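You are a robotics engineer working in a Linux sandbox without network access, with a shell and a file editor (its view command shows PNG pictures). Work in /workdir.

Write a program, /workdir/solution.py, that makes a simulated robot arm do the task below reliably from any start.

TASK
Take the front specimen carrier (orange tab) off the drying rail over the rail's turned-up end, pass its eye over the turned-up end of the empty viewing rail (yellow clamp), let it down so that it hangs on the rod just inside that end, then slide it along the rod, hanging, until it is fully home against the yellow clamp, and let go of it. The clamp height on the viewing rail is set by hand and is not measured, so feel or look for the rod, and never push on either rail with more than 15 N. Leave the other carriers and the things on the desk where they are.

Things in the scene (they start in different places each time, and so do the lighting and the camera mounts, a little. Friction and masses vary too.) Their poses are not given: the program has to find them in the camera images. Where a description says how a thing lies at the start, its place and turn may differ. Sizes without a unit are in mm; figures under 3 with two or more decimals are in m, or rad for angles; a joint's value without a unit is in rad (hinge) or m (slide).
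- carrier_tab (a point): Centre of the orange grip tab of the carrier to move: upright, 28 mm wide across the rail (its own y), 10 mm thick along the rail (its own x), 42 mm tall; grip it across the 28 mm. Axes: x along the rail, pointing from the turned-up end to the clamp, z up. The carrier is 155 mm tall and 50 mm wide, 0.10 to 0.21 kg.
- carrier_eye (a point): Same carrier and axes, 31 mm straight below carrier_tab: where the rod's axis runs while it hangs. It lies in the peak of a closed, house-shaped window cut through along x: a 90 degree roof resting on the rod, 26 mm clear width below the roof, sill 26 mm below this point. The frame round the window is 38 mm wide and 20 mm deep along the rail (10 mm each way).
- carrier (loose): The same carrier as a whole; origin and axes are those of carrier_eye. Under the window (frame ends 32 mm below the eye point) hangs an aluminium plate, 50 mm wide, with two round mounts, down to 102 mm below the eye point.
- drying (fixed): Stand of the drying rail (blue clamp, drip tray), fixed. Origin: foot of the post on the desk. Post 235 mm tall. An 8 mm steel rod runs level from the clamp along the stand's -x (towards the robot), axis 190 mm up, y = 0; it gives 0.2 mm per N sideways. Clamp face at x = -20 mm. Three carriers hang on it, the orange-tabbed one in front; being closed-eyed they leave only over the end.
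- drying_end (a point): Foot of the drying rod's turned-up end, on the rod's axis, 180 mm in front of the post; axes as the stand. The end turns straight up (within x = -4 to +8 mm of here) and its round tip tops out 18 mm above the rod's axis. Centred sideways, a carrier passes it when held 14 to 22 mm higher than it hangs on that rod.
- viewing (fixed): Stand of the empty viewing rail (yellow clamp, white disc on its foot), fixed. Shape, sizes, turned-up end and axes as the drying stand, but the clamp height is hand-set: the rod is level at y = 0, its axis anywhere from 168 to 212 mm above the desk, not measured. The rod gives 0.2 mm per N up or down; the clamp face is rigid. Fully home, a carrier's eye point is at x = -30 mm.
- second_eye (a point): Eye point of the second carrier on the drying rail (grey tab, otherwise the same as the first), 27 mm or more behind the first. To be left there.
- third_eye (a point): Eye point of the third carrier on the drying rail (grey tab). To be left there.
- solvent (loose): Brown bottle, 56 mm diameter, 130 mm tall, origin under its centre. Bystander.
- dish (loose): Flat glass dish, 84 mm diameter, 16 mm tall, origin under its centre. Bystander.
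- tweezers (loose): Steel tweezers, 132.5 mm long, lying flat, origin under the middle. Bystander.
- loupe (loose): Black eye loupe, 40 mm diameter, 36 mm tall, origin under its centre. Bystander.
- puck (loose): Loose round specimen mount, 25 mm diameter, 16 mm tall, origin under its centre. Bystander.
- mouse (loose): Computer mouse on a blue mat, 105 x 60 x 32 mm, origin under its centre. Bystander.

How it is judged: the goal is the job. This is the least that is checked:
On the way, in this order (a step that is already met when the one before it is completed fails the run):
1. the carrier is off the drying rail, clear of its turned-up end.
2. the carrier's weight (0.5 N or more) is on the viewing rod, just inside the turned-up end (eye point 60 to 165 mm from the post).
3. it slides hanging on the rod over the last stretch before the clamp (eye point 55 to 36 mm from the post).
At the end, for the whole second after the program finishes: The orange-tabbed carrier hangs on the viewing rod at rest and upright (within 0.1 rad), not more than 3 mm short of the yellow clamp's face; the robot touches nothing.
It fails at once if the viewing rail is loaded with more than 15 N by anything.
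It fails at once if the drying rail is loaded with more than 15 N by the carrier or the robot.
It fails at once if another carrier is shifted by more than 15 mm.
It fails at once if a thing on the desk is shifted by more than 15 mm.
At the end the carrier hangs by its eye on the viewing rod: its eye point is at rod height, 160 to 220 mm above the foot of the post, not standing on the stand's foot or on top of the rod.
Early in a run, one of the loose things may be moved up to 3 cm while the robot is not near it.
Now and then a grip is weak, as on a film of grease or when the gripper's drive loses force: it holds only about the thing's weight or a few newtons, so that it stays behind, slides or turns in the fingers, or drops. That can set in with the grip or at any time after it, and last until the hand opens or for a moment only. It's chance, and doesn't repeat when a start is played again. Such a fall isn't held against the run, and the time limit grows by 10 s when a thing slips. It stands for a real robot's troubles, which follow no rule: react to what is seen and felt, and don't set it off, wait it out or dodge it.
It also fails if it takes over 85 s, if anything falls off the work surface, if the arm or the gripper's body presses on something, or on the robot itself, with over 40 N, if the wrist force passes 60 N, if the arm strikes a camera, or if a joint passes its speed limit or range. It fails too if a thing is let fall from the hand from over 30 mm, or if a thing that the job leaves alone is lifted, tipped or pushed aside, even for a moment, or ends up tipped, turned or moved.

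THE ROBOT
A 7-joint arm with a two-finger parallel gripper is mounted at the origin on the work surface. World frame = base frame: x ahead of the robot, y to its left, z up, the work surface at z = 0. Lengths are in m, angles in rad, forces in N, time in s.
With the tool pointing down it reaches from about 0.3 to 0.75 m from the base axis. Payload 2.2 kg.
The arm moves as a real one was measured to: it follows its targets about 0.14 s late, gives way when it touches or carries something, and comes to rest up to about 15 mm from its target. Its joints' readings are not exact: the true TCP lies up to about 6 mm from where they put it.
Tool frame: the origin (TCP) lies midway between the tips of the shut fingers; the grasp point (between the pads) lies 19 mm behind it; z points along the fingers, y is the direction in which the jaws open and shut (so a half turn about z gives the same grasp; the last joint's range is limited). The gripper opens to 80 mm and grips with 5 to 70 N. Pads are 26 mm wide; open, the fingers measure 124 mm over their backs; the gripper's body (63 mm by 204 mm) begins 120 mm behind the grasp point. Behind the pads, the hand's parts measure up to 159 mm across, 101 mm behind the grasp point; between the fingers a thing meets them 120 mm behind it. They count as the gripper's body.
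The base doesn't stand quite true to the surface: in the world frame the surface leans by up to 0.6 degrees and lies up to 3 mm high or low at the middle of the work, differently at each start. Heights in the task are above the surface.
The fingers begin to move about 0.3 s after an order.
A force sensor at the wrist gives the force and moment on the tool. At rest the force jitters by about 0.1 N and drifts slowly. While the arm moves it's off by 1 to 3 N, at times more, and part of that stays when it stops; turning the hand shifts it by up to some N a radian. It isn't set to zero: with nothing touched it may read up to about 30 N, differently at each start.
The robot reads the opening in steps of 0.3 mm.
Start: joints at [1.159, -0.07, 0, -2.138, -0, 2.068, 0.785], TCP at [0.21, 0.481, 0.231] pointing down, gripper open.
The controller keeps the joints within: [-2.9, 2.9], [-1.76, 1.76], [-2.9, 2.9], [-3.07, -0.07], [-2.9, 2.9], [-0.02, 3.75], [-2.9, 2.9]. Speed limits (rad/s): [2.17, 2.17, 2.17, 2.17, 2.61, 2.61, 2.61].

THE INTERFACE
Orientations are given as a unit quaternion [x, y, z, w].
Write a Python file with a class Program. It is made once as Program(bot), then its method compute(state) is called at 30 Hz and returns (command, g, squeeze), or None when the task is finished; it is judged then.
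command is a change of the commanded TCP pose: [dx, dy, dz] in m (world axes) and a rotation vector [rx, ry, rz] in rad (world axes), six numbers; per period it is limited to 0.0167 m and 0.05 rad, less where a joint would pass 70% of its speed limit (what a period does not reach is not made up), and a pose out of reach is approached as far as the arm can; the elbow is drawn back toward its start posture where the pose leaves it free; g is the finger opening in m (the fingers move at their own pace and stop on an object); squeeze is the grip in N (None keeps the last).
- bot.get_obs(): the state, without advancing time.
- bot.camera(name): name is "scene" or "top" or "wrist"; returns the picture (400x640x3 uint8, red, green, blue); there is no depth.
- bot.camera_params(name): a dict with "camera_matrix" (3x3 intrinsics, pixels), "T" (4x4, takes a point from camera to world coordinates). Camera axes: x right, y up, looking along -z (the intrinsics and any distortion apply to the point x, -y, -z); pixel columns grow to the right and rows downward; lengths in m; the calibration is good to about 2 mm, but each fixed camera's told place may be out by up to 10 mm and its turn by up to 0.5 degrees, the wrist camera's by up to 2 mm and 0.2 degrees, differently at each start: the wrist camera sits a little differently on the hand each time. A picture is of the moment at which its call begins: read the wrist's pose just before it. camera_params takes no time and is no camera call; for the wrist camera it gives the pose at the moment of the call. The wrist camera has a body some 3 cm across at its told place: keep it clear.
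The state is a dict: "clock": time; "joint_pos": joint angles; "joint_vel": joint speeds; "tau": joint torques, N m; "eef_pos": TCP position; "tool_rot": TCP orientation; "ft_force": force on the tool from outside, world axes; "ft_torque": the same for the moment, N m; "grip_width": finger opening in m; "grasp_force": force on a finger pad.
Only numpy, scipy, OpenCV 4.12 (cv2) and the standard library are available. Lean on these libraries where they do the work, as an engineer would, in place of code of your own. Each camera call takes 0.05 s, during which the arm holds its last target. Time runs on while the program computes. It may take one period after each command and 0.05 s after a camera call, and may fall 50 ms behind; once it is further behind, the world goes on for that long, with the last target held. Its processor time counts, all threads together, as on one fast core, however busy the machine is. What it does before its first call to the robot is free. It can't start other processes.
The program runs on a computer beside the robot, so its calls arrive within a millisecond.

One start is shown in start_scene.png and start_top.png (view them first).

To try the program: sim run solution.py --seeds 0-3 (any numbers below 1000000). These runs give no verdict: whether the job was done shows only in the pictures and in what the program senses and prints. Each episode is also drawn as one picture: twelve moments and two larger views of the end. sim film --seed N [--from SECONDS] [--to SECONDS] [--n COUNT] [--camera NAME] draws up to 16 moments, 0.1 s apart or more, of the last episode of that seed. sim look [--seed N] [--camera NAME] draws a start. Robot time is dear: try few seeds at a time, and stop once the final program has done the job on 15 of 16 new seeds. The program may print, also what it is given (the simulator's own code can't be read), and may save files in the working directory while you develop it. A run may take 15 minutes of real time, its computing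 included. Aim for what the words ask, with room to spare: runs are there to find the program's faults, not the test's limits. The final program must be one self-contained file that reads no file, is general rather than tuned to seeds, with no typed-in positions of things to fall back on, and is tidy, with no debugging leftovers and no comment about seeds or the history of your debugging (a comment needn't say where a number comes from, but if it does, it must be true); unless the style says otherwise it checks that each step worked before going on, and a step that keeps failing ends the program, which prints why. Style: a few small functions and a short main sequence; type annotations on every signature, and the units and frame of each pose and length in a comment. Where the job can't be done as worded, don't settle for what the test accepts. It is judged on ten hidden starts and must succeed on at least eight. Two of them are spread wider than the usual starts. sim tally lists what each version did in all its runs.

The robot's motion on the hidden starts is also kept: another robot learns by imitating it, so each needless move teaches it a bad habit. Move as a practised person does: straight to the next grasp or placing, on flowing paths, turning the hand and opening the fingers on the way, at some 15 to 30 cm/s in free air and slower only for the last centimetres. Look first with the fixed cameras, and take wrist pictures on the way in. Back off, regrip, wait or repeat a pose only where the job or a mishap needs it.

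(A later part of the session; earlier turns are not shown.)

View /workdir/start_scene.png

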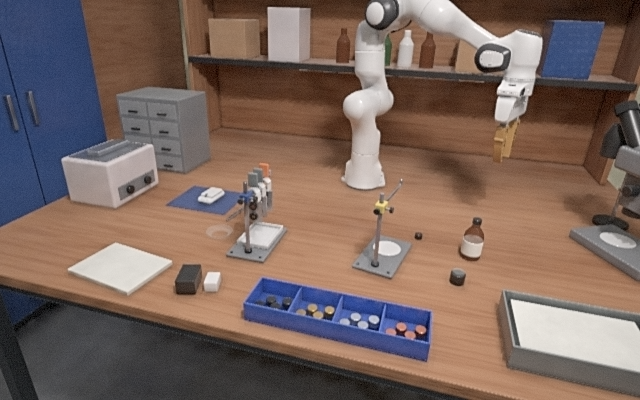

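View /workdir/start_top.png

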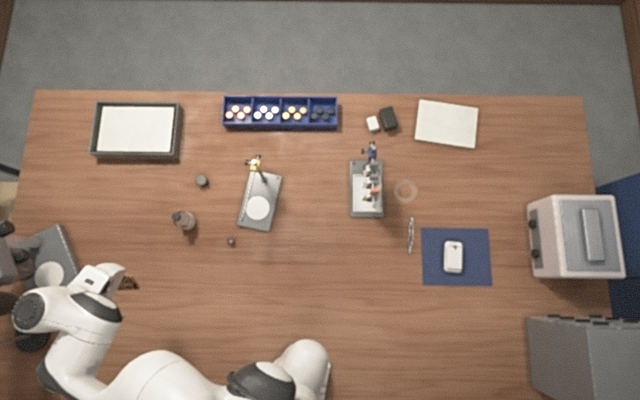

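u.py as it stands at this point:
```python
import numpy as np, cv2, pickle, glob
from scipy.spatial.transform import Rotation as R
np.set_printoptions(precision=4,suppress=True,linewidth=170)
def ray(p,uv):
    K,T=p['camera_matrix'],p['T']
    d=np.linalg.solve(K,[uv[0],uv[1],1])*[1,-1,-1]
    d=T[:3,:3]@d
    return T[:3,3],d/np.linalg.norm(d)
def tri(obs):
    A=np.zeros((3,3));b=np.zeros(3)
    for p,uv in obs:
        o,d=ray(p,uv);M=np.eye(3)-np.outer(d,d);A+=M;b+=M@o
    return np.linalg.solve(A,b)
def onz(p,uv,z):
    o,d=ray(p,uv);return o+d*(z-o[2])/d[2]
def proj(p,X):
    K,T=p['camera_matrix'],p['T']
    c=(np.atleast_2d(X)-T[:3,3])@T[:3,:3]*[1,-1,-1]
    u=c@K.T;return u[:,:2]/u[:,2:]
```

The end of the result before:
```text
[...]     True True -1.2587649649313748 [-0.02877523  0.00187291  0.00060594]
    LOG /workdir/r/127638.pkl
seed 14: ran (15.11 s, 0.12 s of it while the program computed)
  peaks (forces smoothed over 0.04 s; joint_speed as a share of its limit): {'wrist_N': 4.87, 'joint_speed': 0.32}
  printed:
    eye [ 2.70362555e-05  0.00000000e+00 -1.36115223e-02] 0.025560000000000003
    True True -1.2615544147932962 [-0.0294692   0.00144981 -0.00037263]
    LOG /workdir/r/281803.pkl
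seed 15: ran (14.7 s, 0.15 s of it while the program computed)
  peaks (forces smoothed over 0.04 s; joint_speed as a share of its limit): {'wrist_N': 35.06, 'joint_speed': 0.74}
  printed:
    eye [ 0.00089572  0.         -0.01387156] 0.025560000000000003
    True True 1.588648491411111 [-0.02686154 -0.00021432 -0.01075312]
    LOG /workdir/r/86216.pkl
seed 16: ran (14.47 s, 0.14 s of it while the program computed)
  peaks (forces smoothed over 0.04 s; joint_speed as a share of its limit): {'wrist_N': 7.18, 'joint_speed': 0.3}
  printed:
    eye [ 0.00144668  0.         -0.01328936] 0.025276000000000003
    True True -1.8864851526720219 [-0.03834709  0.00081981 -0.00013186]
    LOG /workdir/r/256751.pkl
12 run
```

```bash
cd /workdir; for f in 221117 86216 339370; do python3 show.py $f l 4 99 6 | cut -c1-28,29-53,80-175; done; python3 -c "
from u import *
R_=[]
for f in (221117,86216,339370):
  log,pics=pickle.load(open(f'r/{f}.pkl','rb'))
  P=[p for p in pics[1:] if p['st']['grip_width']<.035]
  P=[P[i] for i in np.linspace(0,len(P)-1,20).astype(int)]
  r=[cv2.putText(cv2.resize(p['im'][150:330,225:355],None,fx=1.45,fy=1.45,interpolation=cv2.INTER_CUBIC),'%.1f'%p['st']['clock'],(3,18),0,.6,(255,255,255),2) for p in P]
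  R_+=[np.hstack(r[:10]),np.hstack(r[10:])]
cv2.imwrite('b.png',np.vstack(R_)[...,::-1])"
```

View /workdir/b.png

```text
 4.14 [-139.7    1.3   14.2] e [   0.2   -1.4   -0.2]push [   2.8   -3.5   -1.0] F [  -0.1    0.0   -0.5] 40.3 0 main:399 hold:338
 4.39 [-139.7    1.0   14.6] e [   0.2   -1.0    0.4]push [   3.0   -4.4    7.0] F [  -0.4    0.7    0.5] 25.6 40 main:407 travel:331
 4.64 [-138.4   -0.6   20.3] e [  -1.7    0.6    4.7]push [  -6.6   -0.5   25.0] F [  -0.2    0.9   -0.5] 27.3 5 main:407 travel:331
 4.89 [-143.2   -0.7   35.5] e [  -4.2    0.7   -3.4]push [ -23.9    0.5   -2.3] F [   0.5   -0.1    0.5] 26.7 5 main:408 travel:331
 5.14 [-163.6    0.6   30.3] e [   1.5   -0.6    2.5]push [ -14.0   -2.6   11.9] F [  -0.2   -0.3    0.4] 18.2 0 main:408 travel:331
 5.39 [-175.3    0.2   35.3] e [  -4.1   -0.2   -2.5]push [ -32.3   -2.0   -2.1] F [   0.9   -0.6    0.8] 0.6 0 main:408 travel:331
 5.64 [-199.5    1.1   31.2] e [   2.5   -1.1    1.6]push [ -14.4   -5.0    9.7] F [  -0.7   -0.5   -0.2] 0.6 0 main:409 travel:331
 5.89 [-215.9    3.1   33.3] e [  -3.3    2.5   -0.7]push [ -38.0   28.0    1.9] F [   0.8   -1.5    0.6] 0.6 0 main:409 travel:331
 6.14 [-244.4   43.0   32.6] e [   2.3    0.9   -1.8]push [  -8.8   41.2   -1.7] F [  -0.1   -1.0   -0.0] 0.6 0 main:409 travel:331
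 6.39 [-250.3   96.2   28.7] e [   3.4    1.1   -0.3]push [   6.9   43.5    1.2] F [  -0.5   -0.1    0.0] 0.6 0 main:409 travel:331
 6.64 [-280.7  -56.6   37.7] e [   6.6    0.9   -2.2]push [  26.9   37.4   -3.4] F [  -0.0    0.4    0.3] 0.6 0 main:409 travel:331
 6.89 [-256.3  -17.9   35.9] e [   6.2    2.4   -2.3]push [  33.3   21.5   -4.2] F [  -0.4    0.1    0.3] 0.6 0 main:409 travel:331
 7.14 [-225.4   -0.9   31.2] e [  -1.2    0.2    1.5]push [   8.9    5.3    5.1] F [   0.3   -0.3    0.3] 0.6 0 main:410 travel:331
 7.39 [-214.5    0.7   33.0] e [   0.9    0.1   -0.5]push [  13.2    2.9    2.7] F [  -0.3   -0.6    0.1] 0.6 0 main:410 travel:331
 7.64 [-204.4    0.8   33.3] e [   2.8   -0.5   -0.6]push [  21.2    1.6   -1.2] F [  -0.0   -0.1   -0.1] 0.6 0 main:412 travel:331
 7.89 [-186.8    1.2   32.2] e [  -2.8   -1.0    0.5]push [   6.9   -1.1    3.2] F [   0.9    0.1   -1.0] 0.6 0 main:412 travel:331
 8.14 [-179.2    0.8   32.7] e [   2.3   -0.5    0.0]push [  20.1   -0.7    2.4] F [   0.1   -0.1   -0.6] 0.6 0 main:412 travel:331
 8.39 [-162.7    0.4   33.0] e [  -2.1   -0.2   -0.2]push [   7.1   -0.7    0.2] F [   0.6   -0.0   -0.2] 0.6 0 main:413 travel:331
 8.64 [-155.0    0.6   30.8] e [   0.9   -0.5   -0.3]push [  12.7   -1.7   -4.6] F [   0.1    0.1   -0.6] 0.6 0 main:413 travel:331
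 8.89 [-148.3   -0.5   20.3] e [   0.7    0.6    0.7]push [   9.3    1.3   -3.5] F [   0.8   -0.0   -0.2] 0.6 0 main:415 travel:331
 9.14 [-144.7    1.0   14.4] e [  -0.9   -1.0    0.1]push [   4.5   -3.4    1.6] F [   0.5    0.1   -0.9] 0.6 0 main:415 travel:331
 9.39 [-142.7   -0.6   13.2] e [  -1.3    0.6   -2.5]push [   1.1    0.9   -8.9] F [   0.5   -0.0   -0.4] 0.6 0 main:415 travel:331
 9.64 [-143.0    0.9    6.0] e [   0.4    0.0    0.0]push [   7.8   -2.1   -0.8] F [   0.2    0.1   -0.7] 0.6 0 main:418 travel:331
 9.89 [-136.3   -0.9    4.7] e [   4.4    0.0    0.0]push [  34.3   -0.2   -3.2] F [   0.0   -0.2   -0.1] 0.6 0 main:418 travel:331
10.14 [-106.3   -1.1    2.5] e [  -2.4   -0.0   -0.0]push [  19.0   -0.1   -4.5] F [  -0.6   -0.3    1.0] 0.6 1 main:418 travel:331
10.39 [ -86.2   -4.6   -0.8] e [   2.4    0.0    0.0]push [  34.3    2.0   -2.6] F [  -1.5   -1.7    0.7] 0.6 1 main:418 travel:331
10.64 [ -58.8   -5.9   -4.2] e [   0.0   -0.0    0.0]push [  25.8    2.1   -1.8] F [  -1.7   -1.6    0.8] 0.6 1 main:418 travel:331
10.89 [ -40.6   -7.6   -7.4] e [  -0.7    0.0   -0.0]push [  10.7    2.5    1.1] F [  -1.5   -2.1    1.2] 0.6 1 main:420 travel:331
11.14 [ -37.2   -8.1   -8.1] e [   1.5   -0.0    0.0]push [  15.2    2.2    1.5] F [  -1.9   -1.6    0.9] 0.6 1 main:420 travel:331
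11.39 [ -32.4   -8.1   -7.6] e [   1.7   -0.0    0.0]push [  15.8    2.1    1.1] F [  -2.8   -1.4    1.5] 0.6 2 main:420 travel:331
11.64 [ -32.6   -8.5   -7.8] e [   0.5    0.3    0.4]push [   1.4   -5.2  -10.7] F [  -5.4   -0.8    2.5] 0.6 2 main:426 hold:338
11.89 [ -33.1  -11.2  -12.6] e [   1.0    3.1    5.3]push [   4.0    4.6    6.0] F [  -0.7   -0.2    0.4] 0.9 1 main:426 hold:338
12.14 [ -33.0  -20.0  -12.6] e [   1.0   11.9    5.3]push [   4.1   23.4    7.7] F [  -2.7   -7.7    1.3] 22.7 5 main:426 hold:338
12.39 [ -32.9  -31.1  -12.4] e [   1.0   22.6    4.8]push [   4.3   43.2   10.3] F [  -3.2  -15.0    2.0] 47.7 8 main:427 travel:331
12.64 [ -32.7  -32.5   -6.9] e [   0.5   24.6    8.5]push [   2.7   49.7   35.7] F [  -2.2  -15.3   -0.6] 55.7 5 main:427 travel:331
12.89 [ -30.4  -18.1   13.4] e [  -2.7   12.6   19.8]push [  -2.5   34.9   58.6] F [  -0.1   -6.9   -5.2] 55.9 0 main:427 travel:331
13.14 [ -30.2   11.6   73.5] e [  -3.6  -13.3   -6.0]push [  -6.3   -7.7   14.6] F [   0.3    1.4    0.8] 55.9 0 main:427 travel:331
13.39 [ -34.2    2.3   87.3] e [  -0.2   -2.0   -0.4]push [  -1.5    0.1    3.2] F [  -0.0   -0.4    0.2] 55.9 0 main:428 hold:338
13.64 [ -35.5    0.2   88.8] e [   0.9   -0.1    1.3]push [   2.6    4.6    7.7] F [   0.4   -0.1   -0.8] 55.9 0 main:428 hold:338
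cpu max [0.055, 0.055, 0.057, 0.057, 0.184]
 4.15 [-133.2    1.7   34.0] e [  -3.4   -1.7   -2.0]push [ -24.1   -6.6    2.1] F [   1.4   -1.2   -0.6] 25.6 40 main:408 travel:331
 4.40 [-153.8    1.2   30.2] e [   2.0   -1.2    2.2]push [ -10.4   -8.2   15.6] F [   0.2   -0.9   -2.1] 25.6 40 main:408 travel:331
 4.65 [-167.7    0.1   33.7] e [  -1.5   -0.1   -1.3]push [ -22.2   -5.7    3.6] F [   1.7   -1.1   -1.8] 25.6 40 main:408 travel:331
 4.90 [-187.7    0.3   31.9] e [   1.1   -0.3    0.4]push [ -12.8   -6.7   10.6] F [   0.5   -0.8   -2.1] 25.6 40 main:408 travel:331
 5.15 [-203.0   -0.6   32.9] e [  -0.1    0.4   -0.5]push [ -19.3   -9.0    5.5] F [   1.1   -1.2   -0.7] 25.6 40 main:409 travel:331
 5.40 [-221.8  -11.9   31.3] e [  -1.2   -4.9    1.0]push [ -19.2  -53.0   10.6] F [   0.8    0.4   -1.5] 25.6 40 main:409 travel:331
 5.65 [-236.1  -66.8   34.6] e [   0.6    1.9   -2.3]push [  -6.1  -42.9    1.1] F [   0.5   -0.9   -1.8] 25.6 40 main:409 travel:331
 5.90 [-238.2 -119.5   31.6] e [   0.3    0.2    0.5]push [  -2.1  -47.0    8.3] F [   0.3   -0.9   -1.8] 25.6 40 main:409 travel:331
 6.15 [-232.9 -175.5   32.8] e [  -2.0    1.3   -0.8]push [  -6.1  -43.6    4.8] F [   0.9   -0.8   -0.9] 25.6 40 main:409 travel:331
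 6.40 [-272.1  153.4   33.8] e [   0.7    0.2   -0.3]push [  -1.1  -45.2    5.4] F [   0.2   -0.9   -1.3] 25.6 40 main:409 travel:331
 6.65 [-266.2   97.3   33.2] e [  -0.2    1.6   -0.1]push [   0.2  -40.2    5.8] F [   0.5   -1.2   -1.5] 25.6 40 main:409 travel:331
 6.90 [-261.6   46.5   31.7] e [   6.3   -0.0    1.0]push [  22.4  -35.1    8.9] F [   0.1   -1.0   -2.0] 25.6 40 main:409 travel:331
 7.15 [-243.4    9.9   37.2] e [   6.2    0.9   -4.7]push [  28.4  -12.7   -5.2] F [   0.2   -1.6   -0.8] 25.6 40 main:409 travel:331
 7.40 [-222.0   11.6   43.3] e [   1.5    0.2    1.8]push [  17.8   -5.2    4.4] F [   0.6   -1.4   -1.4] 25.6 40 main:410 travel:331
 7.65 [-209.8    5.1   35.7] e [   0.2    0.8   -0.6]push [  13.4   -5.7    0.2] F [   0.7   -0.7   -1.1] 25.6 40 main:410 travel:331
 7.90 [-201.8    0.3   29.0] e [   2.1    0.2    0.2]push [  22.2   -0.8    4.8] F [   0.0   -0.4   -0.2] 25.6 40 main:412 travel:331
 8.15 [-191.9   -0.2   24.7] e [   3.8   -0.1    2.1]push [  29.0   -2.6   11.7] F [  -4.6    0.8    0.4] 25.6 40 main:412 travel:331
 8.40 [-190.0   -0.7   22.9] e [  14.3    0.5    5.2]push [  45.6   -0.8   16.9] F [ -11.1    0.1   -1.7] 25.6 40 main:412 travel:331
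 8.65 [-189.0   -0.6   21.1] e [  25.1    0.5    9.1]push [  56.4   -0.2   18.9] F [ -16.4   -0.1   -0.5] 25.6 40 main:413 travel:331
 8.90 [-188.2   -0.4   18.1] e [  35.1    0.5    9.6]push [  63.5    0.1   11.0] F [ -19.6   -0.5    0.5] 25.6 40 main:413 travel:331
 9.15 [-186.8   -0.5    8.6] e [  39.5    0.6   10.1]push [  64.4    0.5   12.4] F [ -20.4   -0.5    1.2] 25.6 40 main:415 travel:331
 9.40 [-187.1   -0.8    3.0] e [  42.0    0.7   10.6]push [  66.2    0.9   14.4] F [ -22.9   -0.5    0.5] 25.6 40 main:415 travel:331
 9.65 [-187.5   -0.8    1.2] e [  43.8   -0.0   -0.0]push [  71.6    0.6   11.0] F [ -24.1   -0.6    2.2] 25.6 40 main:418 travel:331
 9.90 [-187.3   -0.7   -1.4] e [  54.7   -0.0   -0.0]push [  95.7   -0.0   12.9] F [ -29.5   -0.7    5.5] 25.6 40 main:418 travel:331
10.15 [-187.8   -0.4    0.4] e [  78.7   -0.0   -0.1]push [ 120.8   -0.5   12.5] F [ -34.5   -0.6    5.5] 25.6 40 main:418 travel:331
10.40 [-186.6    0.2    6.4] e [ 102.8   -0.0   -0.1]push [ 145.1   -2.0    5.6] F [ -34.2   -1.3    4.0] 25.6 40 main:418 travel:331
10.65 [-129.9   -1.2    2.6] e [  70.6   -0.0   -0.1]push [ 111.1   -0.8    7.7] F [ -24.4    0.3   -1.1] 25.0 40 main:418 travel:331
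10.90 [ -31.8   -0.1    4.8] e [  -9.5    0.0    0.0]push [   1.1   -1.0    2.5] F [   1.9    0.6    2.3] 25.0 40 main:420 travel:331
11.15 [ -29.0   -0.5    2.8] e [  -5.8    0.0    0.0]push [  -5.4    0.5    3.9] F [   0.5    1.3    3.3] 25.0 40 main:420 travel:331
11.40 [ -29.3   -0.3    3.4] e [  -0.3    0.0    0.0]push [   3.2    1.0    2.7] F [   2.1    0.1    1.8] 25.0 40 main:420 travel:331
11.65 [ -28.1   -0.2    3.2] e [   3.5   -0.0   -0.0]push [  16.9    0.9    0.2] F [  -0.5    0.2    1.8] 25.0 40 main:420 travel:331
11.90 [ -26.1   -0.2    1.3] e [  -1.7   -0.0    1.8]push [  -6.7    0.8    1.3] F [  -0.3   -0.6    3.9] 25.0 40 main:426 hold:338
12.15 [ -26.0    0.8    1.2] e [  -1.8   -1.0    1.9]push [  -9.9   -2.4    4.7] F [   0.1    0.2    1.2] 37.5 0 main:426 hold:338
12.40 [ -25.8   -0.5    2.9] e [  -2.3    0.3    3.5]push [ -15.0   -0.0   25.6] F [   0.3    0.3    1.0] 55.7 0 main:427 travel:331
12.65 [ -31.2    2.0   30.0] e [   1.2   -2.2    0.3]push [  -7.5   -7.2   32.7] F [   0.1    0.5    0.4] 55.9 0 main:427 travel:331
12.90 [ -32.1   -1.0   66.0] e [  -0.7    0.3   -1.2]push [ -12.0   -1.1   19.1] F [   0.5    0.4    1.5] 55.9 0 main:427 travel:331
13.15 [ -34.6    1.4   86.1] e [   0.1   -1.8   -0.3]push [  -8.2   -8.9    8.1] F [   0.1    0.7    1.6] 55.9 0 main:428 hold:338
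13.40 [ -33.2   -1.3   90.5] e [  -0.8    1.7   -1.0]push [ -11.5    0.7    0.2] F [   0.2   -0.1    0.9] 55.9 0 
cpu max [0.041, 0.042, 0.042, 0.042, 0.202]
 4.16 [-142.0    1.0   16.5] e [  -1.6   -1.5    0.2]push [  -3.5   -6.5   -2.3] F [   0.3    0.7   -0.1] 55.9 0 main:399 hold:338
 4.41 [-144.3   -2.3   13.3] e [   0.9    2.1    1.0]push [   4.7    8.5    4.5] F [  -0.2   -1.1    0.1] 55.9 0 main:399 hold:338
 4.66 [-143.1    1.1   13.7] e [  -0.2   -1.4    0.5]push [   0.5   -6.0    4.3] F [  -0.0    1.0    0.2] 40.3 0 main:399 hold:338
 4.91 [-142.3    2.3   15.1] e [  -1.2   -2.5    1.1]push [  -2.8   -9.0   13.7] F [   0.0   -0.5   -0.0] 25.8 40 main:407 travel:331
 5.16 [-143.8   -1.6   23.2] e [  -1.3    1.5    3.4]push [ -10.3    2.2   23.8] F [   0.0   -1.0   -2.1] 24.4 40 main:407 travel:331
 5.41 [-150.2    1.0   36.5] e [  -3.8   -1.0   -4.7]push [ -24.4   -5.7   -4.4] F [   0.7   -0.1   -0.3] 24.4 40 main:408 travel:331
 5.66 [-169.4   -0.8   28.1] e [   0.3    0.8    4.1]push [ -16.7    0.6   19.6] F [   0.8   -1.1   -2.8] 24.4 40 main:408 travel:331
 5.91 [-184.7   -0.2   36.0] e [  -1.8    0.2   -3.7]push [ -26.9   -1.8   -3.6] F [   1.2   -0.4   -0.7] 24.4 40 main:408 travel:331
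 6.16 [-205.6    1.4   30.1] e [   2.1   -1.3    2.1]push [ -15.5   -3.2   13.2] F [  -0.6   -0.8   -2.3] 24.4 40 main:409 travel:331
 6.41 [-223.1    6.9   32.8] e [  -5.5    4.9   -0.4]push [ -40.0   37.2    6.8] F [   1.1   -2.4   -1.6] 24.4 40 main:409 travel:331
 6.66 [-255.3   54.4   35.1] e [   2.3    0.2   -2.1]push [ -10.5   38.7    2.2] F [  -0.7    0.2   -2.0] 24.4 40 main:409 travel:331
 6.91 [-287.5 -102.1   30.4] e [   2.3    1.4    0.3]push [   7.7   44.6    7.7] F [   0.2   -0.5   -1.7] 24.4 40 main:409 travel:331
 7.16 [-276.5  -47.8   31.3] e [   5.2   -0.4    0.2]push [  26.3   31.6    7.8] F [  -0.4    0.0   -1.9] 24.4 40 main:409 travel:331
 7.41 [-253.9  -13.0   36.7] e [   7.3    1.1   -4.7]push [  33.2   14.7   -4.4] F [  -0.6   -0.0   -1.8] 24.4 40 main:409 travel:331
 7.66 [-226.4   -3.0   30.8] e [   1.1    2.0    1.4]push [  17.7    9.5    7.0] F [   0.1   -0.3   -1.7] 24.4 40 main:410 travel:331
 7.91 [-211.7   -0.2   32.2] e [  -1.2    0.2   -0.0]push [   9.0    5.5    5.5] F [   0.6   -0.7   -1.7] 24.4 40 main:410 travel:331
 8.16 [-205.1   -3.3   35.6] e [   3.4   -0.4   -1.4]push [  24.2    4.3   -1.0] F [  -0.0   -0.2   -0.0] 24.4 40 main:412 travel:331
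 8.41 [-189.0   -2.2   32.5] e [  -1.4   -0.5    1.6]push [  12.5    3.4    7.2] F [  -0.3    0.2    0.6] 24.4 40 main:412 travel:331
 8.66 [-177.9   -1.1   35.0] e [   0.0   -0.4   -1.4]push [  15.3    2.4   -0.3] F [   0.1   -0.1   -0.1] 24.4 40 main:412 travel:331
 8.91 [-166.2    0.9   31.9] e [   0.9   -1.3    0.9]push [  17.7   -1.3    4.9] F [   0.0   -0.2    0.1] 24.4 40 main:413 travel:331
 9.16 [-153.3    0.3   30.8] e [  -1.7   -0.2   -0.8]push [   6.6   -0.2   -4.7] F [   0.6   -0.5    0.2] 24.4 40 main:413 travel:331
 9.41 [-150.0    1.1   20.5] e [   1.7   -1.1    0.2]push [  14.0   -3.7   -1.9] F [  -0.0    0.4   -0.1] 24.4 40 main:415 travel:331
 9.66 [-144.2    1.0   19.3] e [   0.3   -0.0   -0.0]push [  20.8   -1.8   -1.8] F [  -0.7    0.2    3.1] 24.4 40 main:418 travel:331
 9.91 [-125.8    1.1   19.6] e [   1.2   -0.0   -0.0]push [  31.4   -2.1   -3.8] F [  -1.0   -0.3    1.4] 24.4 40 main:418 travel:331
10.16 [ -99.0    1.1   18.5] e [  -1.3    0.0    0.0]push [  22.8   -2.2   -2.6] F [  -0.7   -0.0    5.4] 24.4 40 main:418 travel:331
10.41 [ -76.2    1.2   19.4] e [   0.9   -0.0   -0.0]push [  29.8   -2.4   -3.5] F [  -0.9   -0.1    2.4] 24.4 40 main:418 travel:331
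10.66 [ -50.0    1.2   19.1] e [  -1.3    0.0    0.0]push [  15.9   -2.4   -3.1] F [  -0.6   -0.3    4.6] 24.4 40 main:418 travel:331
10.91 [ -38.6    1.3   19.4] e [  -0.4    0.0    0.0]push [   9.3   -2.6   -2.4] F [  -1.0   -0.1    4.1] 24.4 40 main:420 travel:331
11.16 [ -33.8    1.3   19.6] e [   0.2   -0.0   -0.0]push [  10.6   -2.9   -2.4] F [  -1.0   -0.2    3.5] 24.4 40 main:420 travel:331
11.41 [ -30.2    1.3   19.6] e [   2.1   -0.0   -0.0]push [  16.6   -2.9   -2.1] F [  -2.5   -0.1    4.3] 24.4 40 main:420 travel:331
11.66 [ -29.8    1.3   19.8] e [   0.6    0.1   -0.0]push [   1.9   -1.5    2.8] F [  -4.0    0.2    3.8] 24.4 40 main:426 hold:338
11.91 [ -29.8    1.3   19.8] e [   0.6    0.1   -0.0]push [   3.0   -1.3    2.8] F [  -1.7    0.6    3.0] 27.0 8 main:426 hold:338
12.16 [ -28.7    0.3   20.1] e [  -0.6    1.0   -0.1]push [  -0.8    2.3    6.4] F [   0.4   -0.1    1.1] 50.0 0 main:427 travel:331
12.41 [ -28.2    1.0   25.2] e [  -2.0   -0.1    7.2]push [  -6.1   -0.4   44.3] F [   0.5   -0.0   -0.5] 55.9 0 main:427 travel:331
12.66 [ -31.2   -0.1   68.4] e [  -1.6    0.6   -4.5]push [  -8.0    1.7   13.6] F [   0.3   -0.2    1.6] 55.9 0 main:427 travel:331
12.91 [ -35.3    0.4   82.2] e [   1.1   -0.3    3.2]push [   0.6   -0.4   16.8] F [   0.1    0.2    1.0] 55.9 0 main:428 hold:338
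13.16 [ -34.2   -0.6   93.2] e [   0.0    0.9   -3.1]push [  -0.7    3.7   -3.7] F [   0.3   -0.1    1.7] 55.9 0 
cpu max [0.048, 0.049, 0.056, 0.057, 0.206]
```

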